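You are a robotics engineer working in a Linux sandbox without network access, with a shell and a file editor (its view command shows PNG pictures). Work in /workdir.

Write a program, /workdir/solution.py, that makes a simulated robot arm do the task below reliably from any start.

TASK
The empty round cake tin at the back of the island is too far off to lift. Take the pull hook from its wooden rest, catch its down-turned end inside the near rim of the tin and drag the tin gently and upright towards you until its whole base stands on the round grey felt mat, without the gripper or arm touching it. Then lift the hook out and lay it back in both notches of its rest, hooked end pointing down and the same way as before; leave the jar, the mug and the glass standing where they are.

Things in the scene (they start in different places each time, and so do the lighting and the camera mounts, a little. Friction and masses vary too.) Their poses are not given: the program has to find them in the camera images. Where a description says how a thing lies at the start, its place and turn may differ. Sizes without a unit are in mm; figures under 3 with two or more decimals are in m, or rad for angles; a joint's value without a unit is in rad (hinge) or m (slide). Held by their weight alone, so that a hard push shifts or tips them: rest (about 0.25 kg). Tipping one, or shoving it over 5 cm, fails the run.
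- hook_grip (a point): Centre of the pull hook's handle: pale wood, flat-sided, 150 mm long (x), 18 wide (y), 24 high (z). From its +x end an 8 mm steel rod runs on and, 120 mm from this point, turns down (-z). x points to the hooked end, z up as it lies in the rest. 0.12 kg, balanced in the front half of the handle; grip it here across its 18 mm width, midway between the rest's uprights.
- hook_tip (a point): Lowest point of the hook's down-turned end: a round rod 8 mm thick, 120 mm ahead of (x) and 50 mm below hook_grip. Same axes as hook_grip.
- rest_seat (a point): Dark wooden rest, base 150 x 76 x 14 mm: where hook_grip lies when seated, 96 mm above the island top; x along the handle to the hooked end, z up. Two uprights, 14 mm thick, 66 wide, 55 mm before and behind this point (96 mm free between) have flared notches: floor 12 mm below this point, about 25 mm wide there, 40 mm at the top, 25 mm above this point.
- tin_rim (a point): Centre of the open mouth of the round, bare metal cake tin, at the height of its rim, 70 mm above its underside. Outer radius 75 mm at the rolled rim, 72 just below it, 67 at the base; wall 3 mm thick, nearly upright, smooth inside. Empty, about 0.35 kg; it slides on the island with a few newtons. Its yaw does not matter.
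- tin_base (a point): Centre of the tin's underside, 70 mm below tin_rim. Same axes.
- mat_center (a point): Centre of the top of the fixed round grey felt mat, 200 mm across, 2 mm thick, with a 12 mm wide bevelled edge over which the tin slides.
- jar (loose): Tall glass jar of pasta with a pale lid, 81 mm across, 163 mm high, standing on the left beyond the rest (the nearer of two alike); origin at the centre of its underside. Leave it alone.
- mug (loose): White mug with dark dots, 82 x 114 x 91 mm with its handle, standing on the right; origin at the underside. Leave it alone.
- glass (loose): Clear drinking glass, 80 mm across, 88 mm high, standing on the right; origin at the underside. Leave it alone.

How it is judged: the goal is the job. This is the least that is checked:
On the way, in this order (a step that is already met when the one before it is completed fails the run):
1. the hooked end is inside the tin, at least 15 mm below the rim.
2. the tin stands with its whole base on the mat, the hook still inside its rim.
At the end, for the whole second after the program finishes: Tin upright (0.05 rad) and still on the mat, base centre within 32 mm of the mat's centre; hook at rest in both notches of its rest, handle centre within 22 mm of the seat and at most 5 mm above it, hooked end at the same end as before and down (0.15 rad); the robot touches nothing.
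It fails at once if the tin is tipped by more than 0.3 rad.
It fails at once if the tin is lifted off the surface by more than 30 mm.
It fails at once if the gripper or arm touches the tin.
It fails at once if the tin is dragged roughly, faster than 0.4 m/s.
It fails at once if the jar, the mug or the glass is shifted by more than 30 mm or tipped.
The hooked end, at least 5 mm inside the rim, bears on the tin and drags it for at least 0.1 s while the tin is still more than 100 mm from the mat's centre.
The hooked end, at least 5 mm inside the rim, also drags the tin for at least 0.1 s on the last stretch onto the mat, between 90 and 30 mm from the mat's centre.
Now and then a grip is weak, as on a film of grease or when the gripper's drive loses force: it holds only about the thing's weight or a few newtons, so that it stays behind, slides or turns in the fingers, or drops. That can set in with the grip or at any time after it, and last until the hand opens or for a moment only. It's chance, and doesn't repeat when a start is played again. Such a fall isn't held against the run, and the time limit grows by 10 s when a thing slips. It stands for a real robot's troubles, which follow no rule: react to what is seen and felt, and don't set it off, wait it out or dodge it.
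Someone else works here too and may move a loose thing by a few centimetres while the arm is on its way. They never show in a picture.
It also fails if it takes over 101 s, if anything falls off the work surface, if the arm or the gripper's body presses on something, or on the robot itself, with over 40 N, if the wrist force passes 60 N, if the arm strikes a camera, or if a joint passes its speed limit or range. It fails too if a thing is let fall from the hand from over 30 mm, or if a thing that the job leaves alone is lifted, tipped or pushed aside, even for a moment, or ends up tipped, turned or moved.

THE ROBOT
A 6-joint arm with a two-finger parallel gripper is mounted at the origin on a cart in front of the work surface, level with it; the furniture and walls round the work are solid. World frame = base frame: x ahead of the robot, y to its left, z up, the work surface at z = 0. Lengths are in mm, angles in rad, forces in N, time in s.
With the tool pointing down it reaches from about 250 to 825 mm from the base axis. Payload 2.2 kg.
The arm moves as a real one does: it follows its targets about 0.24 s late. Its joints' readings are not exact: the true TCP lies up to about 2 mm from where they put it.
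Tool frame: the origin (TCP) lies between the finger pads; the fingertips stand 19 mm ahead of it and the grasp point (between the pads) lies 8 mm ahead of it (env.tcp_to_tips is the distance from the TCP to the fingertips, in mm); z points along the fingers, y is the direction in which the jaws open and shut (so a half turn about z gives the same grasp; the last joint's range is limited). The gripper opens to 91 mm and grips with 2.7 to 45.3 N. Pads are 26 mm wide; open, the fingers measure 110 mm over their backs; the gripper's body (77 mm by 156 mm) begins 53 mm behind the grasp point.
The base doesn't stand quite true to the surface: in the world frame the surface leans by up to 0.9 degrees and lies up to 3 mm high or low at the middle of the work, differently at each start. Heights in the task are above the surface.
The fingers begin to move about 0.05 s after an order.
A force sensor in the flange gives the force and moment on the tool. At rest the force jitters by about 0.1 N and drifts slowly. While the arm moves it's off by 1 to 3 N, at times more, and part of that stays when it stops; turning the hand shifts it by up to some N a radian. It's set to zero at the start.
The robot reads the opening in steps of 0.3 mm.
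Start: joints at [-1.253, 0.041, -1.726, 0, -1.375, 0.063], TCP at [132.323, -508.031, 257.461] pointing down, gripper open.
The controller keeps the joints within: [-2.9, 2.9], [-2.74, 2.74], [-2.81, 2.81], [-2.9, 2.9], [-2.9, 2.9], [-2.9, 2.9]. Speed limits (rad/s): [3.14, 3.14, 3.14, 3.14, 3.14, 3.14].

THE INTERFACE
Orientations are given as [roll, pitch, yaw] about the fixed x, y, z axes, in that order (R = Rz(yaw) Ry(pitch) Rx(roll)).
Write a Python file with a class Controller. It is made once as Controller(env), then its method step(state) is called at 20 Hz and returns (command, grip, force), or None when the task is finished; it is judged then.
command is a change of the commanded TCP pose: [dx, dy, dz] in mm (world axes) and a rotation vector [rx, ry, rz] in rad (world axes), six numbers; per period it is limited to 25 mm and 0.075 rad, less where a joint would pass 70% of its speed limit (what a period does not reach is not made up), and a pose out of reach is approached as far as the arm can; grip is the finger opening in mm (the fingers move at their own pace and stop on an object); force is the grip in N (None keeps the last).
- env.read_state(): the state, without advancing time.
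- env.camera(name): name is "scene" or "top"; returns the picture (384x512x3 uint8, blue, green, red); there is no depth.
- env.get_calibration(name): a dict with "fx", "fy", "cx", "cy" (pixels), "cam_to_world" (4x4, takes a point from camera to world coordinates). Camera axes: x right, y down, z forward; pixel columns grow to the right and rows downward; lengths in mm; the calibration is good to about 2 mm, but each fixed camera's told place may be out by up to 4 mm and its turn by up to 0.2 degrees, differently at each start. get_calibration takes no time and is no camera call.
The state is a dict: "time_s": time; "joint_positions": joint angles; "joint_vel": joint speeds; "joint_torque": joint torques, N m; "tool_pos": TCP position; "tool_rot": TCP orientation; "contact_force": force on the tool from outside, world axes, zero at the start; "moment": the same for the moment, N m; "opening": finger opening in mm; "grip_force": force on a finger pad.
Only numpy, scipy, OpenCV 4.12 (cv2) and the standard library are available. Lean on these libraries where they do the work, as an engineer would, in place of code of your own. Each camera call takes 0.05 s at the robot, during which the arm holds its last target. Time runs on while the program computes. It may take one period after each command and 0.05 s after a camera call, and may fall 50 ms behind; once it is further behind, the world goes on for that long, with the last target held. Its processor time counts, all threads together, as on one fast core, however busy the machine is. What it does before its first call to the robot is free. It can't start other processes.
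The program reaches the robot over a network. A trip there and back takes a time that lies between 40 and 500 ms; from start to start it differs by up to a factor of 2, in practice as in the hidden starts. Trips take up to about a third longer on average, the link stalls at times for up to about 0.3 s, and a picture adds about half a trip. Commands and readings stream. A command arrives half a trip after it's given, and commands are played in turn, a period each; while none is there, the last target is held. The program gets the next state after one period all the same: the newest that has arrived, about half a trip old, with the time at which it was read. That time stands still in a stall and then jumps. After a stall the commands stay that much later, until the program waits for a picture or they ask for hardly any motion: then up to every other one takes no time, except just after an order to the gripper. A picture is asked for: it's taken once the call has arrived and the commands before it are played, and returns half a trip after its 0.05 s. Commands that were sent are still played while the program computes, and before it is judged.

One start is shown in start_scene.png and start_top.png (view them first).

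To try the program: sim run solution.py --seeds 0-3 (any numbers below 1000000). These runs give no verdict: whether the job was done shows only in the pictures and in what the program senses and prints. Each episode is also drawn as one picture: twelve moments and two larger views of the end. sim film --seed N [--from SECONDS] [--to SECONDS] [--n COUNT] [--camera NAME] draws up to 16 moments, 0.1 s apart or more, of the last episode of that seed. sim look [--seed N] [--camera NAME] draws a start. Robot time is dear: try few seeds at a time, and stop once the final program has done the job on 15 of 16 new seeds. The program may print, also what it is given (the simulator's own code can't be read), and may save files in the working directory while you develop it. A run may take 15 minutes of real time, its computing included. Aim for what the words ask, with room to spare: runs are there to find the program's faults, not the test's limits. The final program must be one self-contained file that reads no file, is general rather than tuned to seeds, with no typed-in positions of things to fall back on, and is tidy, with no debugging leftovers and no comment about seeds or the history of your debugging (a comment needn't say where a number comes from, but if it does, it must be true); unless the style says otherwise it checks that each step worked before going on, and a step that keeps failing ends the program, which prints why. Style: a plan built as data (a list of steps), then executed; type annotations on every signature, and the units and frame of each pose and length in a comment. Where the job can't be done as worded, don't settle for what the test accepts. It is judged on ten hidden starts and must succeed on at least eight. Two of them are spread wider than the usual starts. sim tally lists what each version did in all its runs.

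View /workdir/start_scene.png

View /workdir/start_top.png

```bash
cd /workdir; ls -la; sim --help; sim run --help; sim look --help; sim film --help; nproc; python3 -V
```

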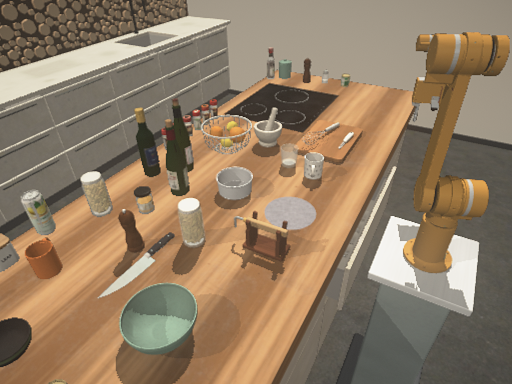

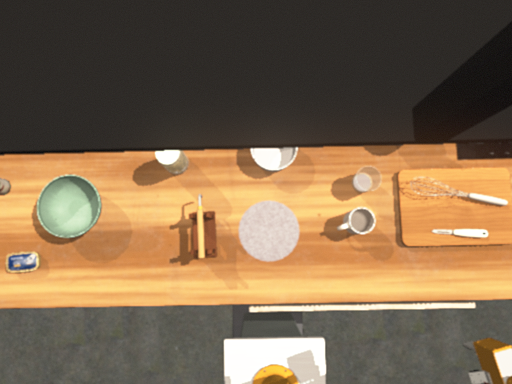

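```text
total 544
drwxr-xr-x  3 agent agent   4096 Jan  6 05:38 .
drwxr-xr-x 23 root  root    4096 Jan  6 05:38 ..
drwxr-xr-x  2 agent agent   4096 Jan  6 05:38 pics
-rw-r--r--  1 agent agent 283540 Jan  1  1970 start_scene.png
-rw-r--r--  1 agent agent 254968 Jan  1  1970 start_top.png
usage: sim [-h] {run,look,film,tally} ...

positional arguments:
  {run,look,film,tally}

options:
  -h, --help            show this help message and exit
usage: sim run [-h] [--seeds SEEDS] [--film] program

positional arguments:
  program

options:
  -h, --help     show this help message and exit
  --seeds SEEDS
  --film
usage: sim look [-h] [--seed SEED] [--camera CAMERA]

options:
  -h, --help       show this help message and exit
  --seed SEED
  --camera CAMERA
usage: sim film [-h] [--seed SEED] [--from START] [--to STOP] [--n N]
                [--camera CAMERA]

options:
  -h, --help       show this help message and exit
  --seed SEED
  --from START
  --to STOP
  --n N
  --camera CAMERA
4
Python 3.13.15
```

```bash
cd /workdir; for s in 0 1 2 3 4 5 6 7; do sim look --seed $s; done; ls -la pics; sim tally
```

```text
picture: /workdir/pics/look_1.png
picture: /workdir/pics/look_2.png
picture: /workdir/pics/look_3.png
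picture: /workdir/pics/look_4.png
picture: /workdir/pics/look_5.png
picture: /workdir/pics/look_6.png
picture: /workdir/pics/look_7.png
picture: /workdir/pics/look_8.png
total 2280
drwxr-xr-x 2 agent agent   4096 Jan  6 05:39 .
drwxr-xr-x 3 agent agent   4096 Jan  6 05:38 ..
-rw-r--r-- 1 agent agent 280276 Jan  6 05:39 look_1.png
-rw-r--r-- 1 agent agent 290132 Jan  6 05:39 look_2.png
-rw-r--r-- 1 agent agent 292333 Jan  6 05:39 look_3.png
-rw-r--r-- 1 agent agent 288275 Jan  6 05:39 look_4.png
-rw-r--r-- 1 agent agent 286818 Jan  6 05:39 look_5.png
-rw-r--r-- 1 agent agent 294219 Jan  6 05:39 look_6.png
-rw-r--r-- 1 agent agent 291193 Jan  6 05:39 look_7.png
-rw-r--r-- 1 agent agent 285539 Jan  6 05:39 look_8.png
no runs yet
```

```bash
cd /workdir; for s in 0 1 2 3 4 5 6 7; do sim look --seed $s --camera top; done; python3 -c "
import cv2,numpy as np
for n,o in (('scene',1),('top',9)):
    im=[cv2.imread(f'pics/look_{i+o}.png') for i in range(8)]
    print(im[0].shape)
    cv2.imwrite(f'm_{n}.png',np.vstack([np.hstack(im[i:i+3]+[im[0]*0]*(3-len(im[i:i+3]))) for i in (0,3,6)]))
"
```

View /workdir/m_scene.png

View /workdir/m_top.png

```text
picture: /workdir/pics/look_9.png
picture: /workdir/pics/look_10.png
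picture: /workdir/pics/look_11.png
picture: /workdir/pics/look_12.png
picture: /workdir/pics/look_13.png
picture: /workdir/pics/look_14.png
picture: /workdir/pics/look_15.png
picture: /workdir/pics/look_16.png
(384, 512, 3)
(384, 512, 3)
```

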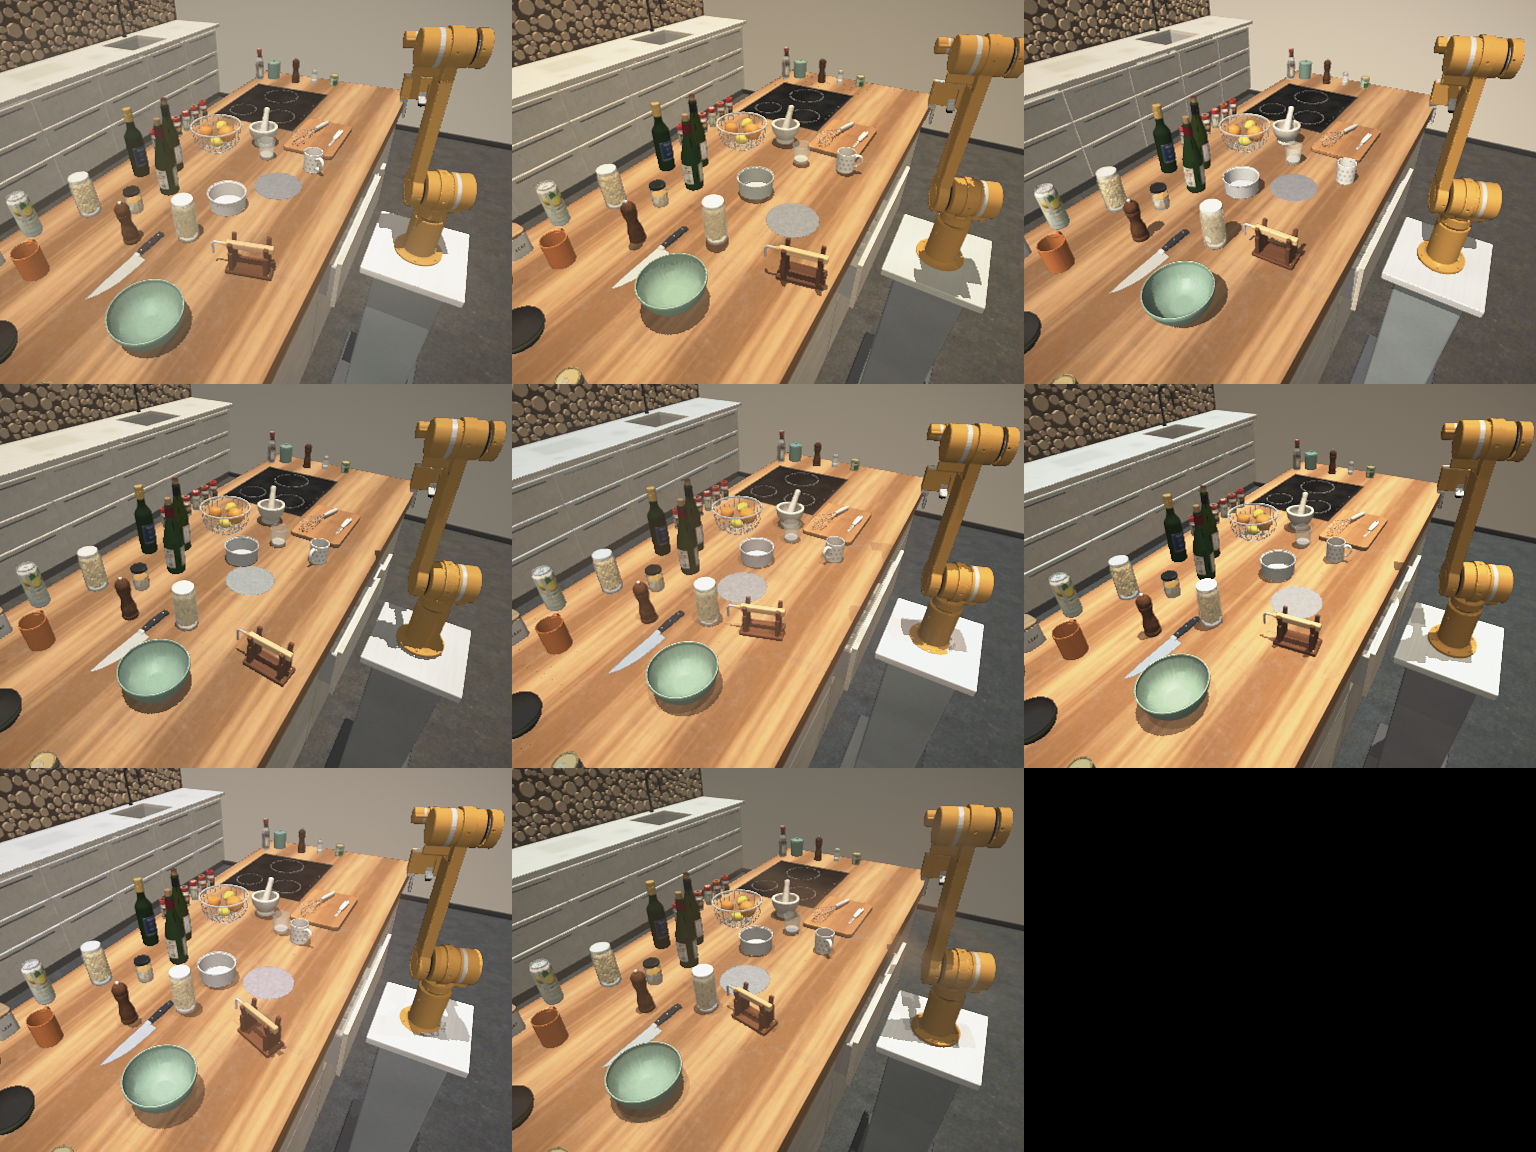

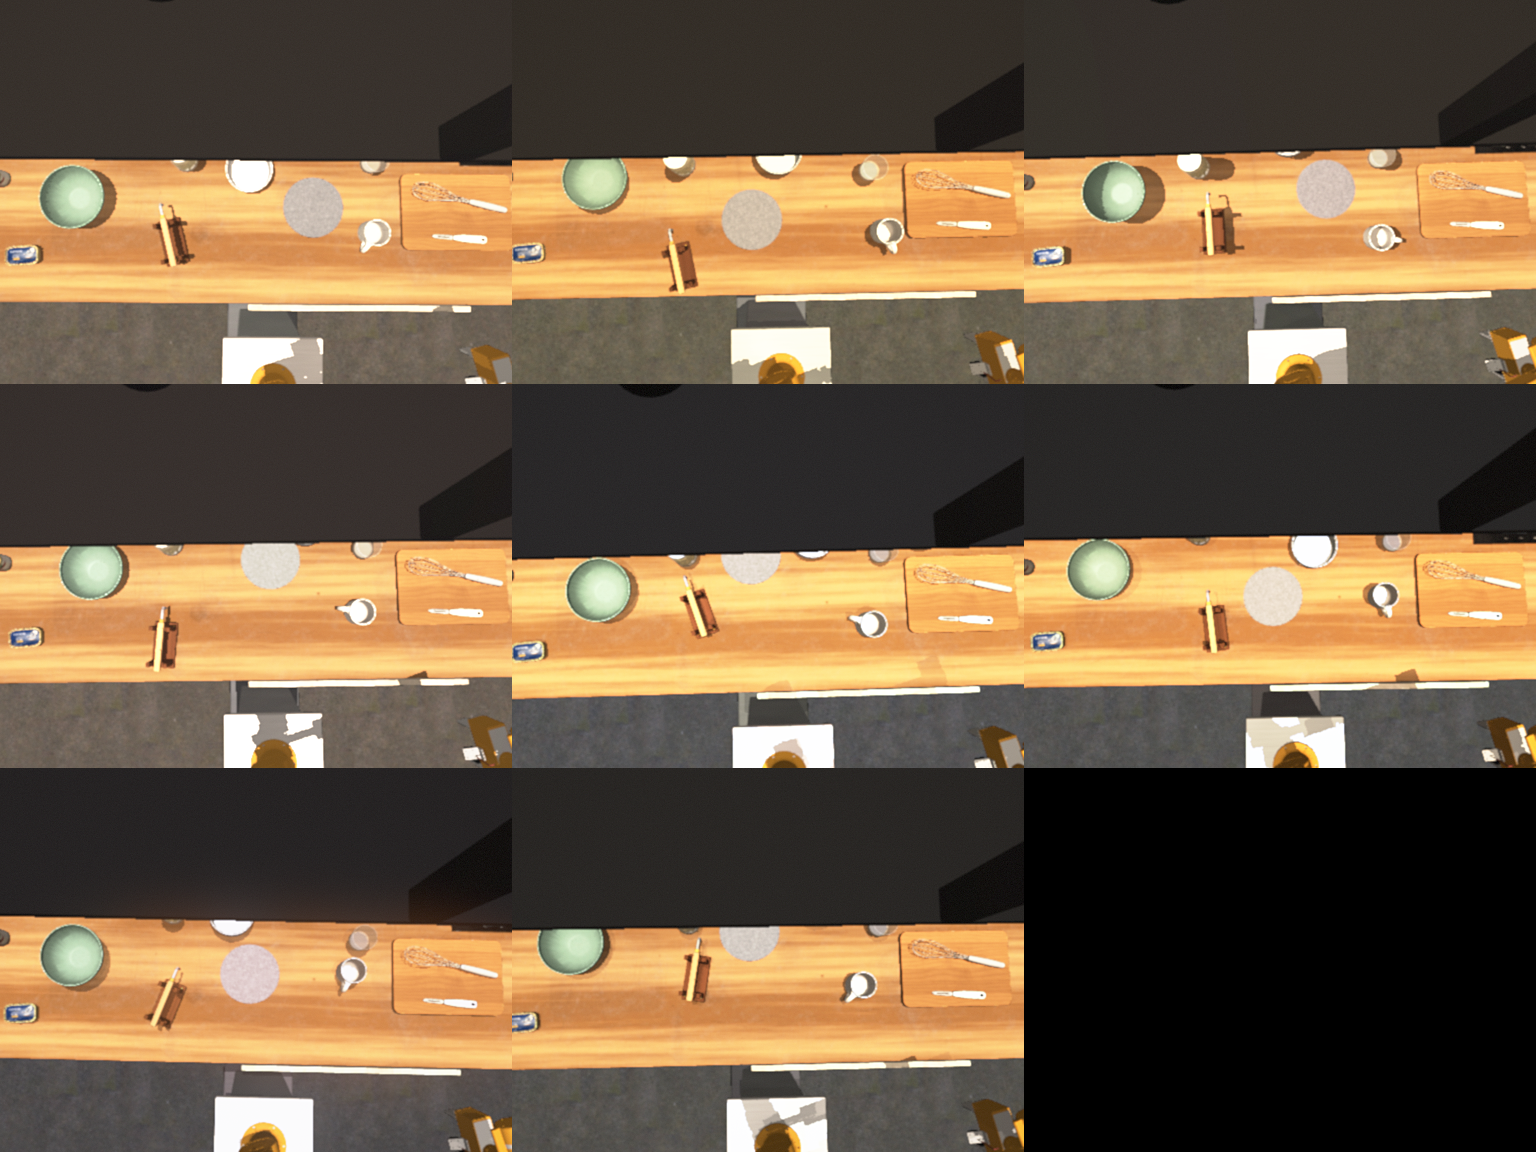

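```bash
cd /workdir; mkdir -p data; cat > cap.py <<'E'
import numpy as np, pickle, time, os
class Controller:
    def __init__(s, env):
        s.env=env
    def step(s, st):
        e=s.env
        d={n:(e.camera(n),e.get_calibration(n)) for n in ('scene','top')}
        d['st']=st
        d['scene2']=e.camera('scene')
        k=len(os.listdir('/workdir/data'))
        pickle.dump(d,open(f'/workdir/data/c{time.time_ns()}.pkl','wb'))
        print(st, e.read_state()['time_s'], e.tcp_to_tips, [a for a in dir(e) if a[0]!='_'])
        print(d['scene'][1],d['top'][1])
        return None
E
time sim run cap.py --seeds 0-1; ls data pics
```

```text
seed 0: ran (2.43 s)
  peaks (forces smoothed over 0.04 s; joint_speed as a share of its limit): {'wrist_N': 0.02, 'joint_speed': 0.0}
  printed:
    {'time_s': 0.0, 'joint_positions': array([-1.25340065e+00,  4.16184777e-02, -1.72705186e+00,  1.34924753e-04,
           -1.37459823e+00,  6.25880882e-02]), 'joint_vel': array([ 0.00158246, -0.00084821, -0.00318529, -0.00141862, -0.00257887,
            0.00032536]), 'joint_torque': array([-3.86545617e-02, -1.95776225e+01,  1.27986400e+01, -4.66988403e-01,
           -9.00996345e-03,  3.25448986e-03]), 'tool_pos': array([ 132.24531673, -507.67686293,  256.64799256]), 'tool_rot': array([-3.14156544e+00,  1.68090906e-03, -1.31601513e+00]), 'contact_force': array([0., 0., 0.]), 'moment': array([-7.41473489e-05, -1.04327689e-03,  6.31089039e-04]), 'grip_force': 0.0, 'opening': 91.34400000000001} 1.0167 19.0 ['Unreachable', 'camera', 'get_calibration', 'read_state', 'tcp_to_tips']
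    {'fx': 358.31708839689946, 'fy': 358.31708839689946, 'cx': 253.20611642863287, 'cy': 192.77600589359076, 'cam_to_world': array([[-8.84064692e-01, -2.62892569e-01,  3.86415732e-01,
             6.41847903e+01],
           [-4.66745830e-01,  5.39157420e-01, -7.01040374e-01,
             9.91576583e+02],
           [-2.40406046e-02, -8.00122974e-01, -5.99354049e-01,
             8.80593651e+02],
           [ 0.00000000e+00,  0.00000000e+00,  0.00000000e+00,
             1.00000000e+00]])} {'fx': 420.31101715135816, 'fy': 420.31101715135816, 'cx': 245.9976221175419, 'cy': 193.22054628379627, 'cam_to_world': array([[ 4.08380038e-03, -9.94525111e-01,  1.04418032e-01,
             4.73962207e+02],
           [-9.99971563e-01, -3.39937349e-03,  6.73180621e-03,
             7.86464446e+01],
           [-6.33999443e-03, -1.04442554e-01, -9.94510713e-01,
             1.39417616e+03],
           [ 0.00000000e+00,  0.00000000e+00,  0.00000000e+00,
             1.00000000e+00]])}
seed 1: ran (3.08 s)
  peaks (forces smoothed over 0.04 s; joint_speed as a share of its limit): {'wrist_N': 0.03, 'joint_speed': 0.0}
  printed:
    {'time_s': 0.0, 'joint_positions': array([-1.25341237e+00,  4.16324436e-02, -1.72705802e+00,  1.22081499e-04,
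           -1.37459365e+00,  6.26024893e-02]), 'joint_vel': array([-0.0006322 ,  0.00048718, -0.00310184, -0.00020916,  0.00296717,
            0.00210475]), 'joint_torque': array([ 1.73505242e-01, -1.37656668e+01,  1.27811148e+01, -4.40712463e-01,
           -8.39589732e-03,  7.87153974e-03]), 'tool_pos': array([ 132.23572967, -507.67870738,  256.63810059]), 'tool_rot': array([-3.14157901e+00,  1.69564398e-03, -1.31603875e+00]), 'contact_force': array([0., 0., 0.]), 'moment': array([0.01209217, 0.00806098, 0.00455646]), 'grip_force': 0.0, 'opening': 91.34400000000001} 1.6083 19.0 ['Unreachable', 'camera', 'get_calibration', 'read_state', 'tcp_to_tips']
    {'fx': 358.31708839689946, 'fy': 358.31708839689946, 'cx': 253.20611642863287, 'cy': 192.77600589359076, 'cam_to_world': array([[-8.64031343e-01, -3.07788209e-01,  3.98392088e-01,
             9.01611895e+01],
           [-5.03378810e-01,  5.16046700e-01, -6.93040819e-01,
             1.01741704e+03],
           [ 7.72087040e-03, -7.99351125e-01, -6.00814586e-01,
             8.80165509e+02],
           [ 0.00000000e+00,  0.00000000e+00,  0.00000000e+00,
             1.00000000e+00]])} {'fx': 420.31101715135816, 'fy': 420.31101715135816, 'cx': 245.9976221175419, 'cy': 193.22054628379627, 'cam_to_world': array([[-1.92464088e-02, -9.97527496e-01,  6.75904565e-02,
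             4.93103659e+02],
           [-9.99786940e-01,  1.86974389e-02, -8.74529912e-03,
             7.99814644e+01],
           [ 7.45990790e-03, -6.77443713e-02, -9.97674822e-01,
             1.38978809e+03],
           [ 0.00000000e+00,  0.00000000e+00,  0.00000000e+00,
             1.00000000e+00]])}
2 run
data:
c1799213992494424232.pkl
c1799213992817565923.pkl

pics:
look_1.png
look_10.png
look_11.png
look_12.png
look_13.png
look_14.png
look_15.png
look_16.png
look_2.png
look_3.png
look_4.png
look_5.png
look_6.png
look_7.png
look_8.png
look_9.png

real	0m3.246s
user	0m0.016s
sys	0m0.008s
```

```bash
cd /workdir; sed -i "/scene2/d;/print/d" cap.py; sim run cap.py --seeds 2-23 | grep ran | tr '\n' ' '; i=0; for f in data/c*.pkl; do mv $f data/s$(printf %02d $i).pkl; i=$((i+1)); done
cat > ortho.py <<'E'
import pickle,cv2,numpy as np,sys
def proj(c,P):
    T=np.linalg.inv(c['cam_to_world']);q=P@T[:3,:3].T+T[:3,3]
    return np.stack([c['fx']*q[...,0]/q[...,2]+c['cx'],c['fy']*q[...,1]/q[...,2]+c['cy']],-1)
def ortho(im,c,z,x0=250,x1=1000,y0=-450,y1=550,s=2):
    X,Y=np.meshgrid(np.arange(x1,x0,-s),np.arange(y1,y0,-s),indexing='ij')
    uv=proj(c,np.stack([X,Y,X*0+z],-1).astype(float)).astype(np.float32)
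    return cv2.remap(im,uv[...,0],uv[...,1],cv2.INTER_CUBIC)
def load(i): return pickle.load(open(f'data/s{i:02d}.pkl','rb'))
def tile(ims,n):
    ims=ims+[ims[0]*0]*(-len(ims)%n)
    return np.vstack([np.hstack(ims[i:i+n]) for i in range(0,len(ims),n)])
if __name__=='__main__':
    for n in ('scene','top'):
        cv2.imwrite(f'm_{n}.png',tile([ortho(*load(i)[n],0,s=2.5) for i in range(24)],5))
E
python3 ortho.py
```

View /workdir/m_scene.png

View /workdir/m_top.png

```text
seed 2: ran (2.07 s) seed 3: ran (2.46 s) seed 4: ran (2.44 s) seed 5: ran (2.32 s) seed 6: ran (2.51 s) seed 7: ran (2.39 s) seed 8: ran (2.36 s) seed 9: ran (2.14 s) seed 10: ran (2.45 s) seed 11: ran (2.18 s) seed 12: ran (2.48 s) seed 13: ran (2.04 s) seed 14: ran (2.43 s) seed 15: ran (2.43 s) seed 16: ran (2.18 s) seed 17: ran (2.32 s) seed 18: ran (2.46 s) seed 19: ran (2.53 s) seed 20: ran (2.32 s) seed 21: ran (2.23 s) seed 22: ran (2.19 s) seed 23: ran (2.23 s)
```

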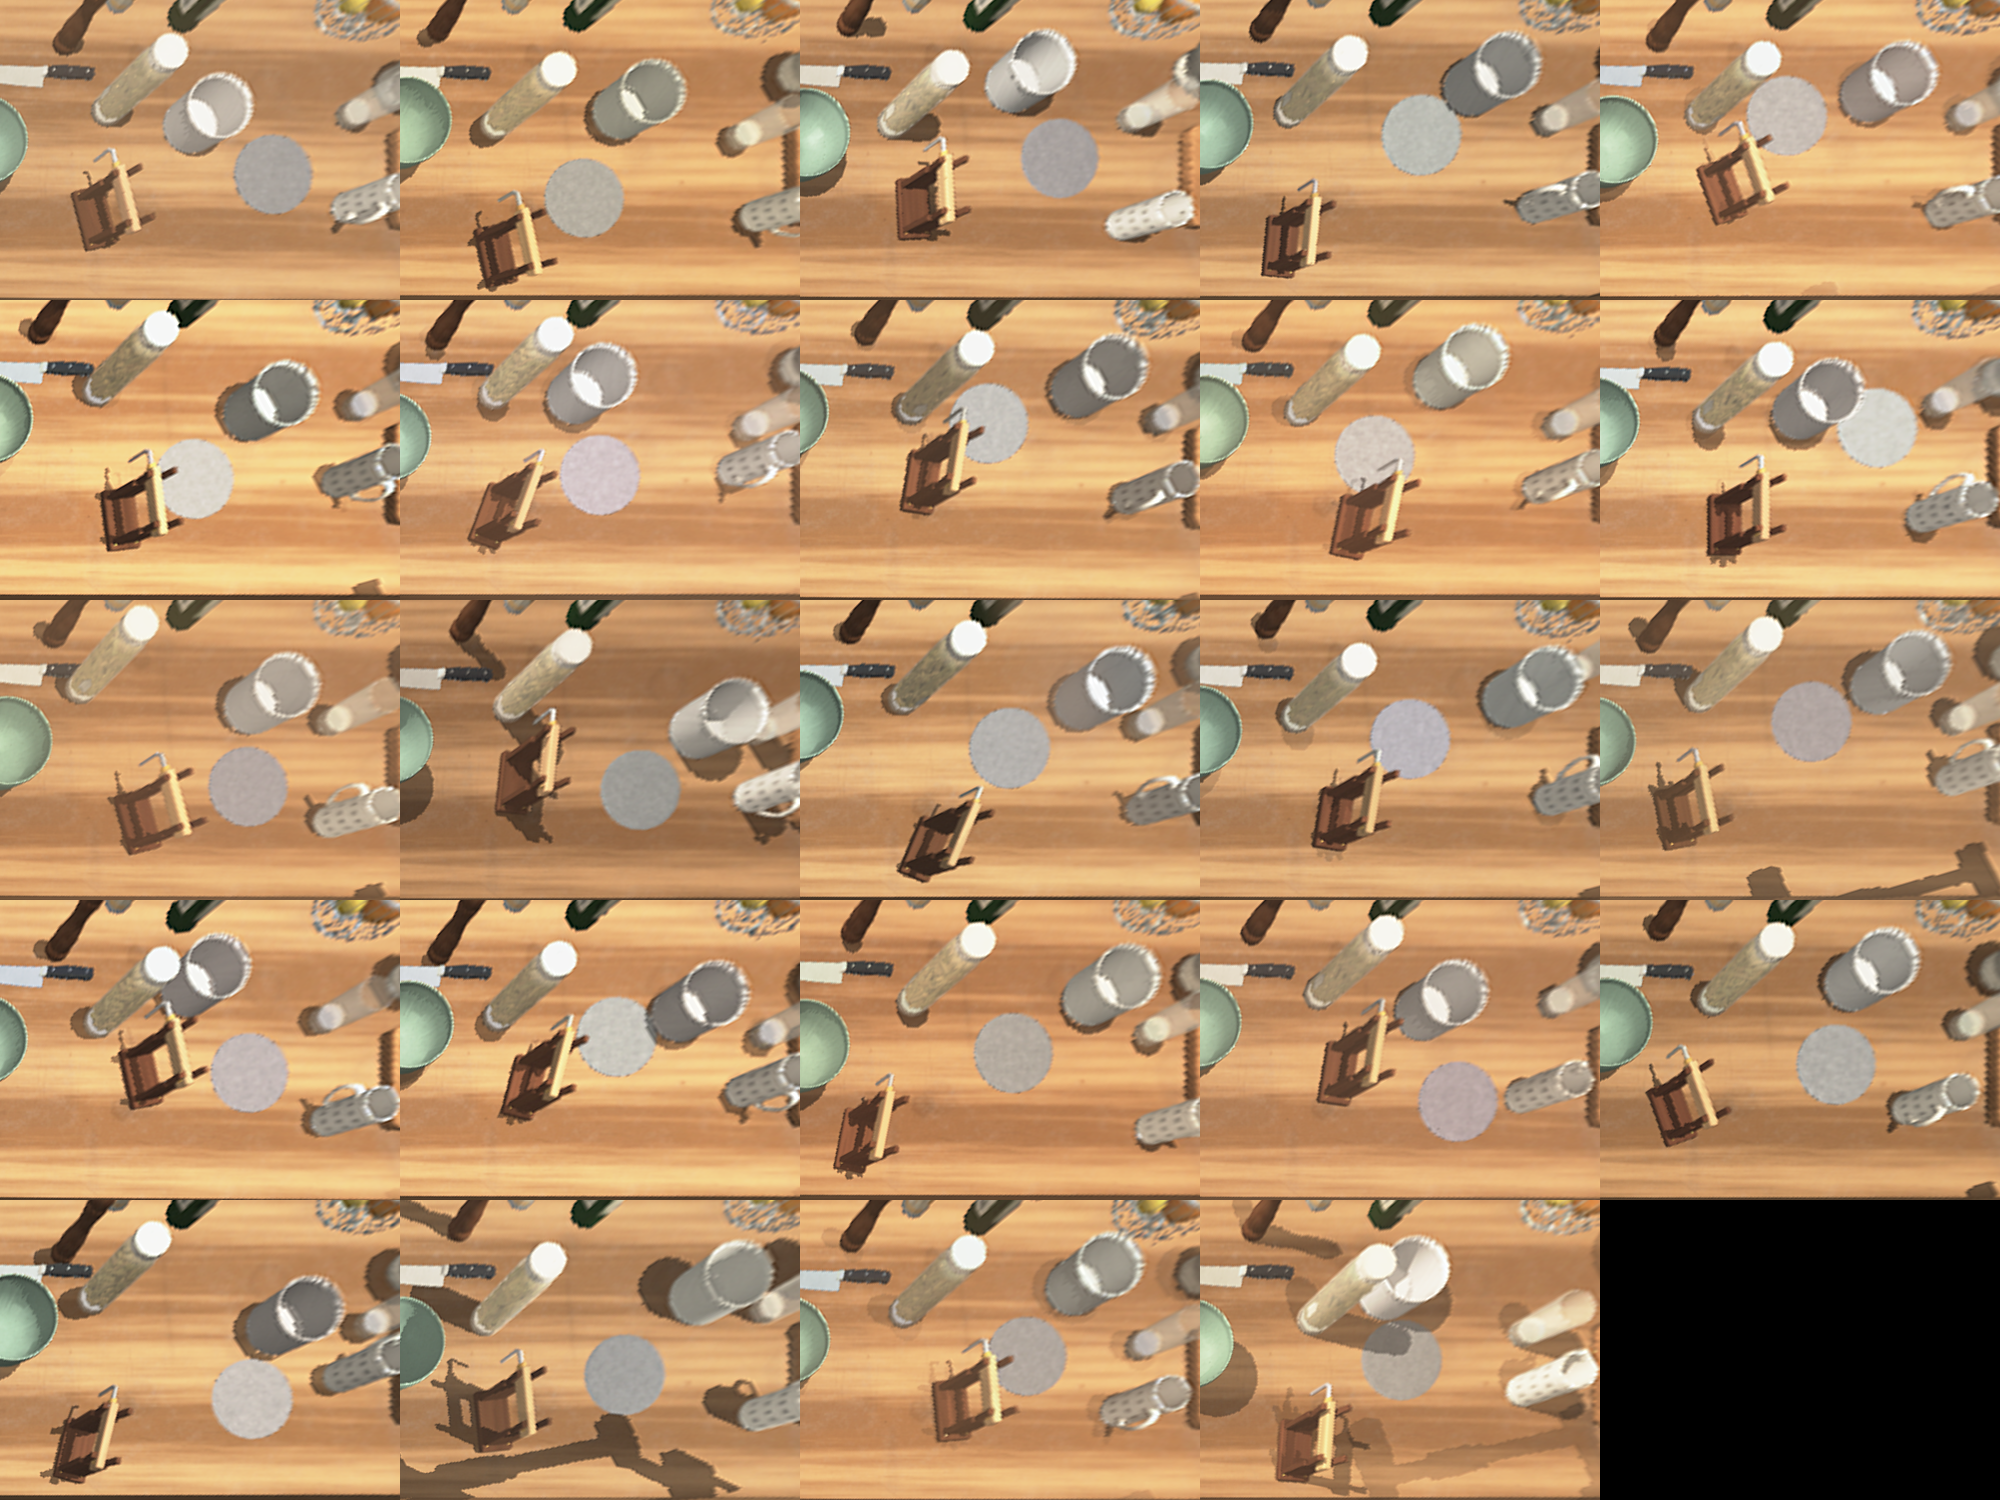

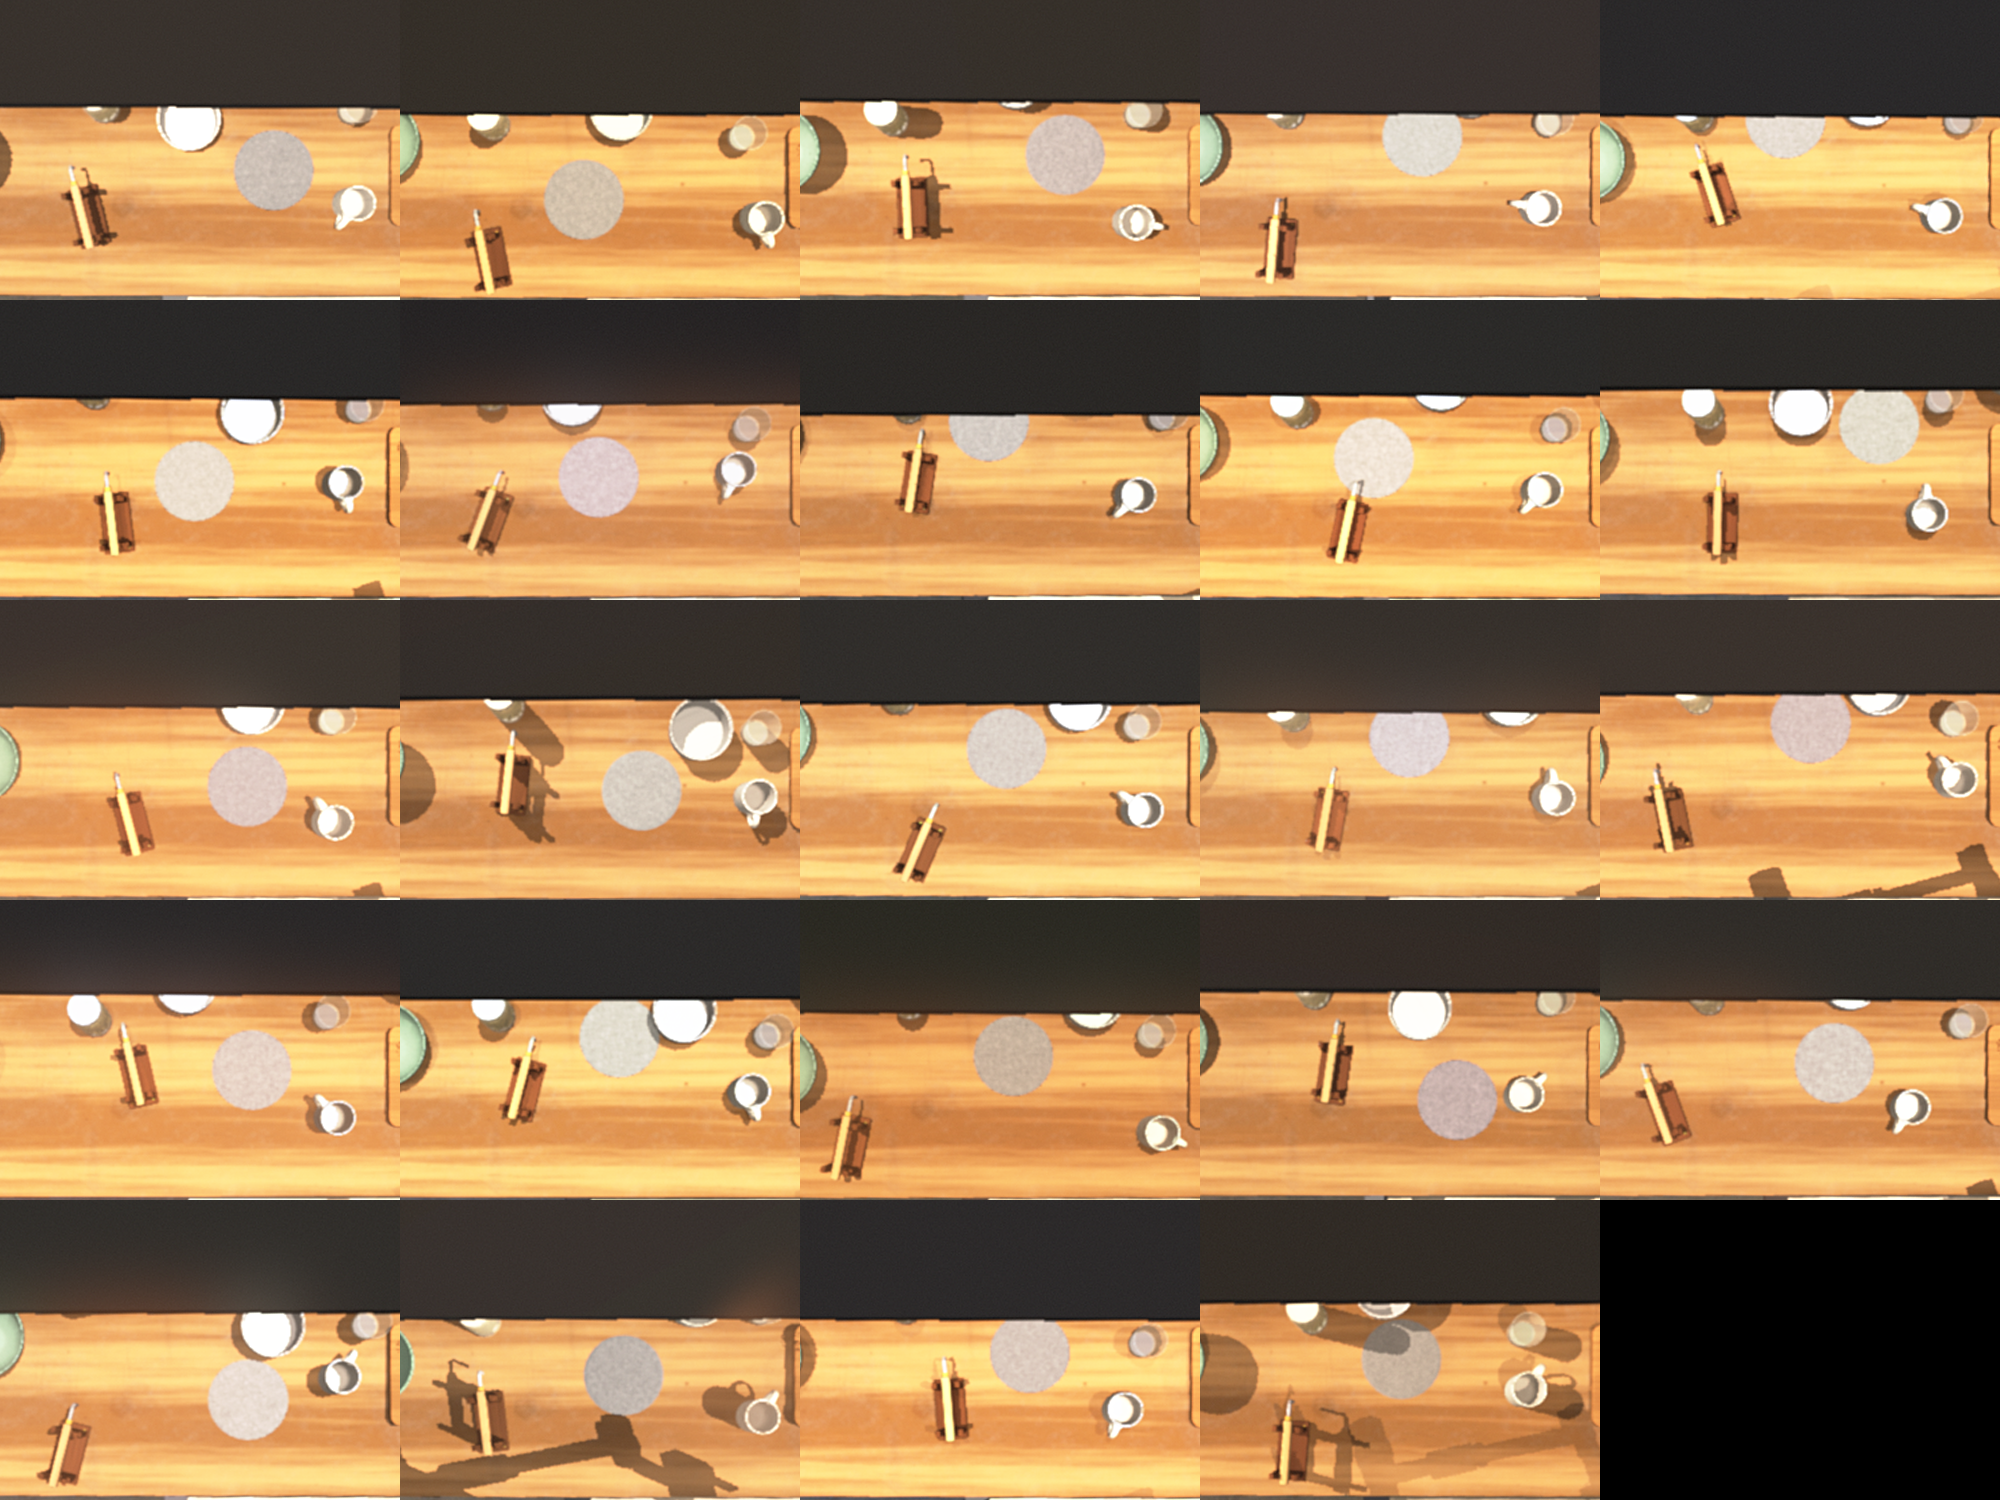

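```bash
cd /workdir; cat > z.py <<'E'
from ortho import *
ims=[]
for i,(x,y) in ((0,(480,320)),(8,(430,180)),(11,(530,270)),(23,(410,320))):
    d=load(i)
    for n in ('scene','top'):
        u,v=proj(d[n][1],np.array([x+20,y,70.])).astype(int)
        ims.append(cv2.resize(d[n][0][v-45:v+45,u-45:u+45],None,fx=5,fy=5,interpolation=cv2.INTER_NEAREST))
for i in (0,11,21,23):
    d=load(i);u,v=proj(d['scene'][1],np.array([720,-30,30.])).astype(int)
    ims.append(cv2.resize(d['scene'][0][v-75:v+75,u-75:u+75],None,fx=3,fy=3,interpolation=cv2.INTER_NEAREST))
cv2.imwrite('z.png',tile(ims,4))
E
python3 z.py
```

View /workdir/z.png

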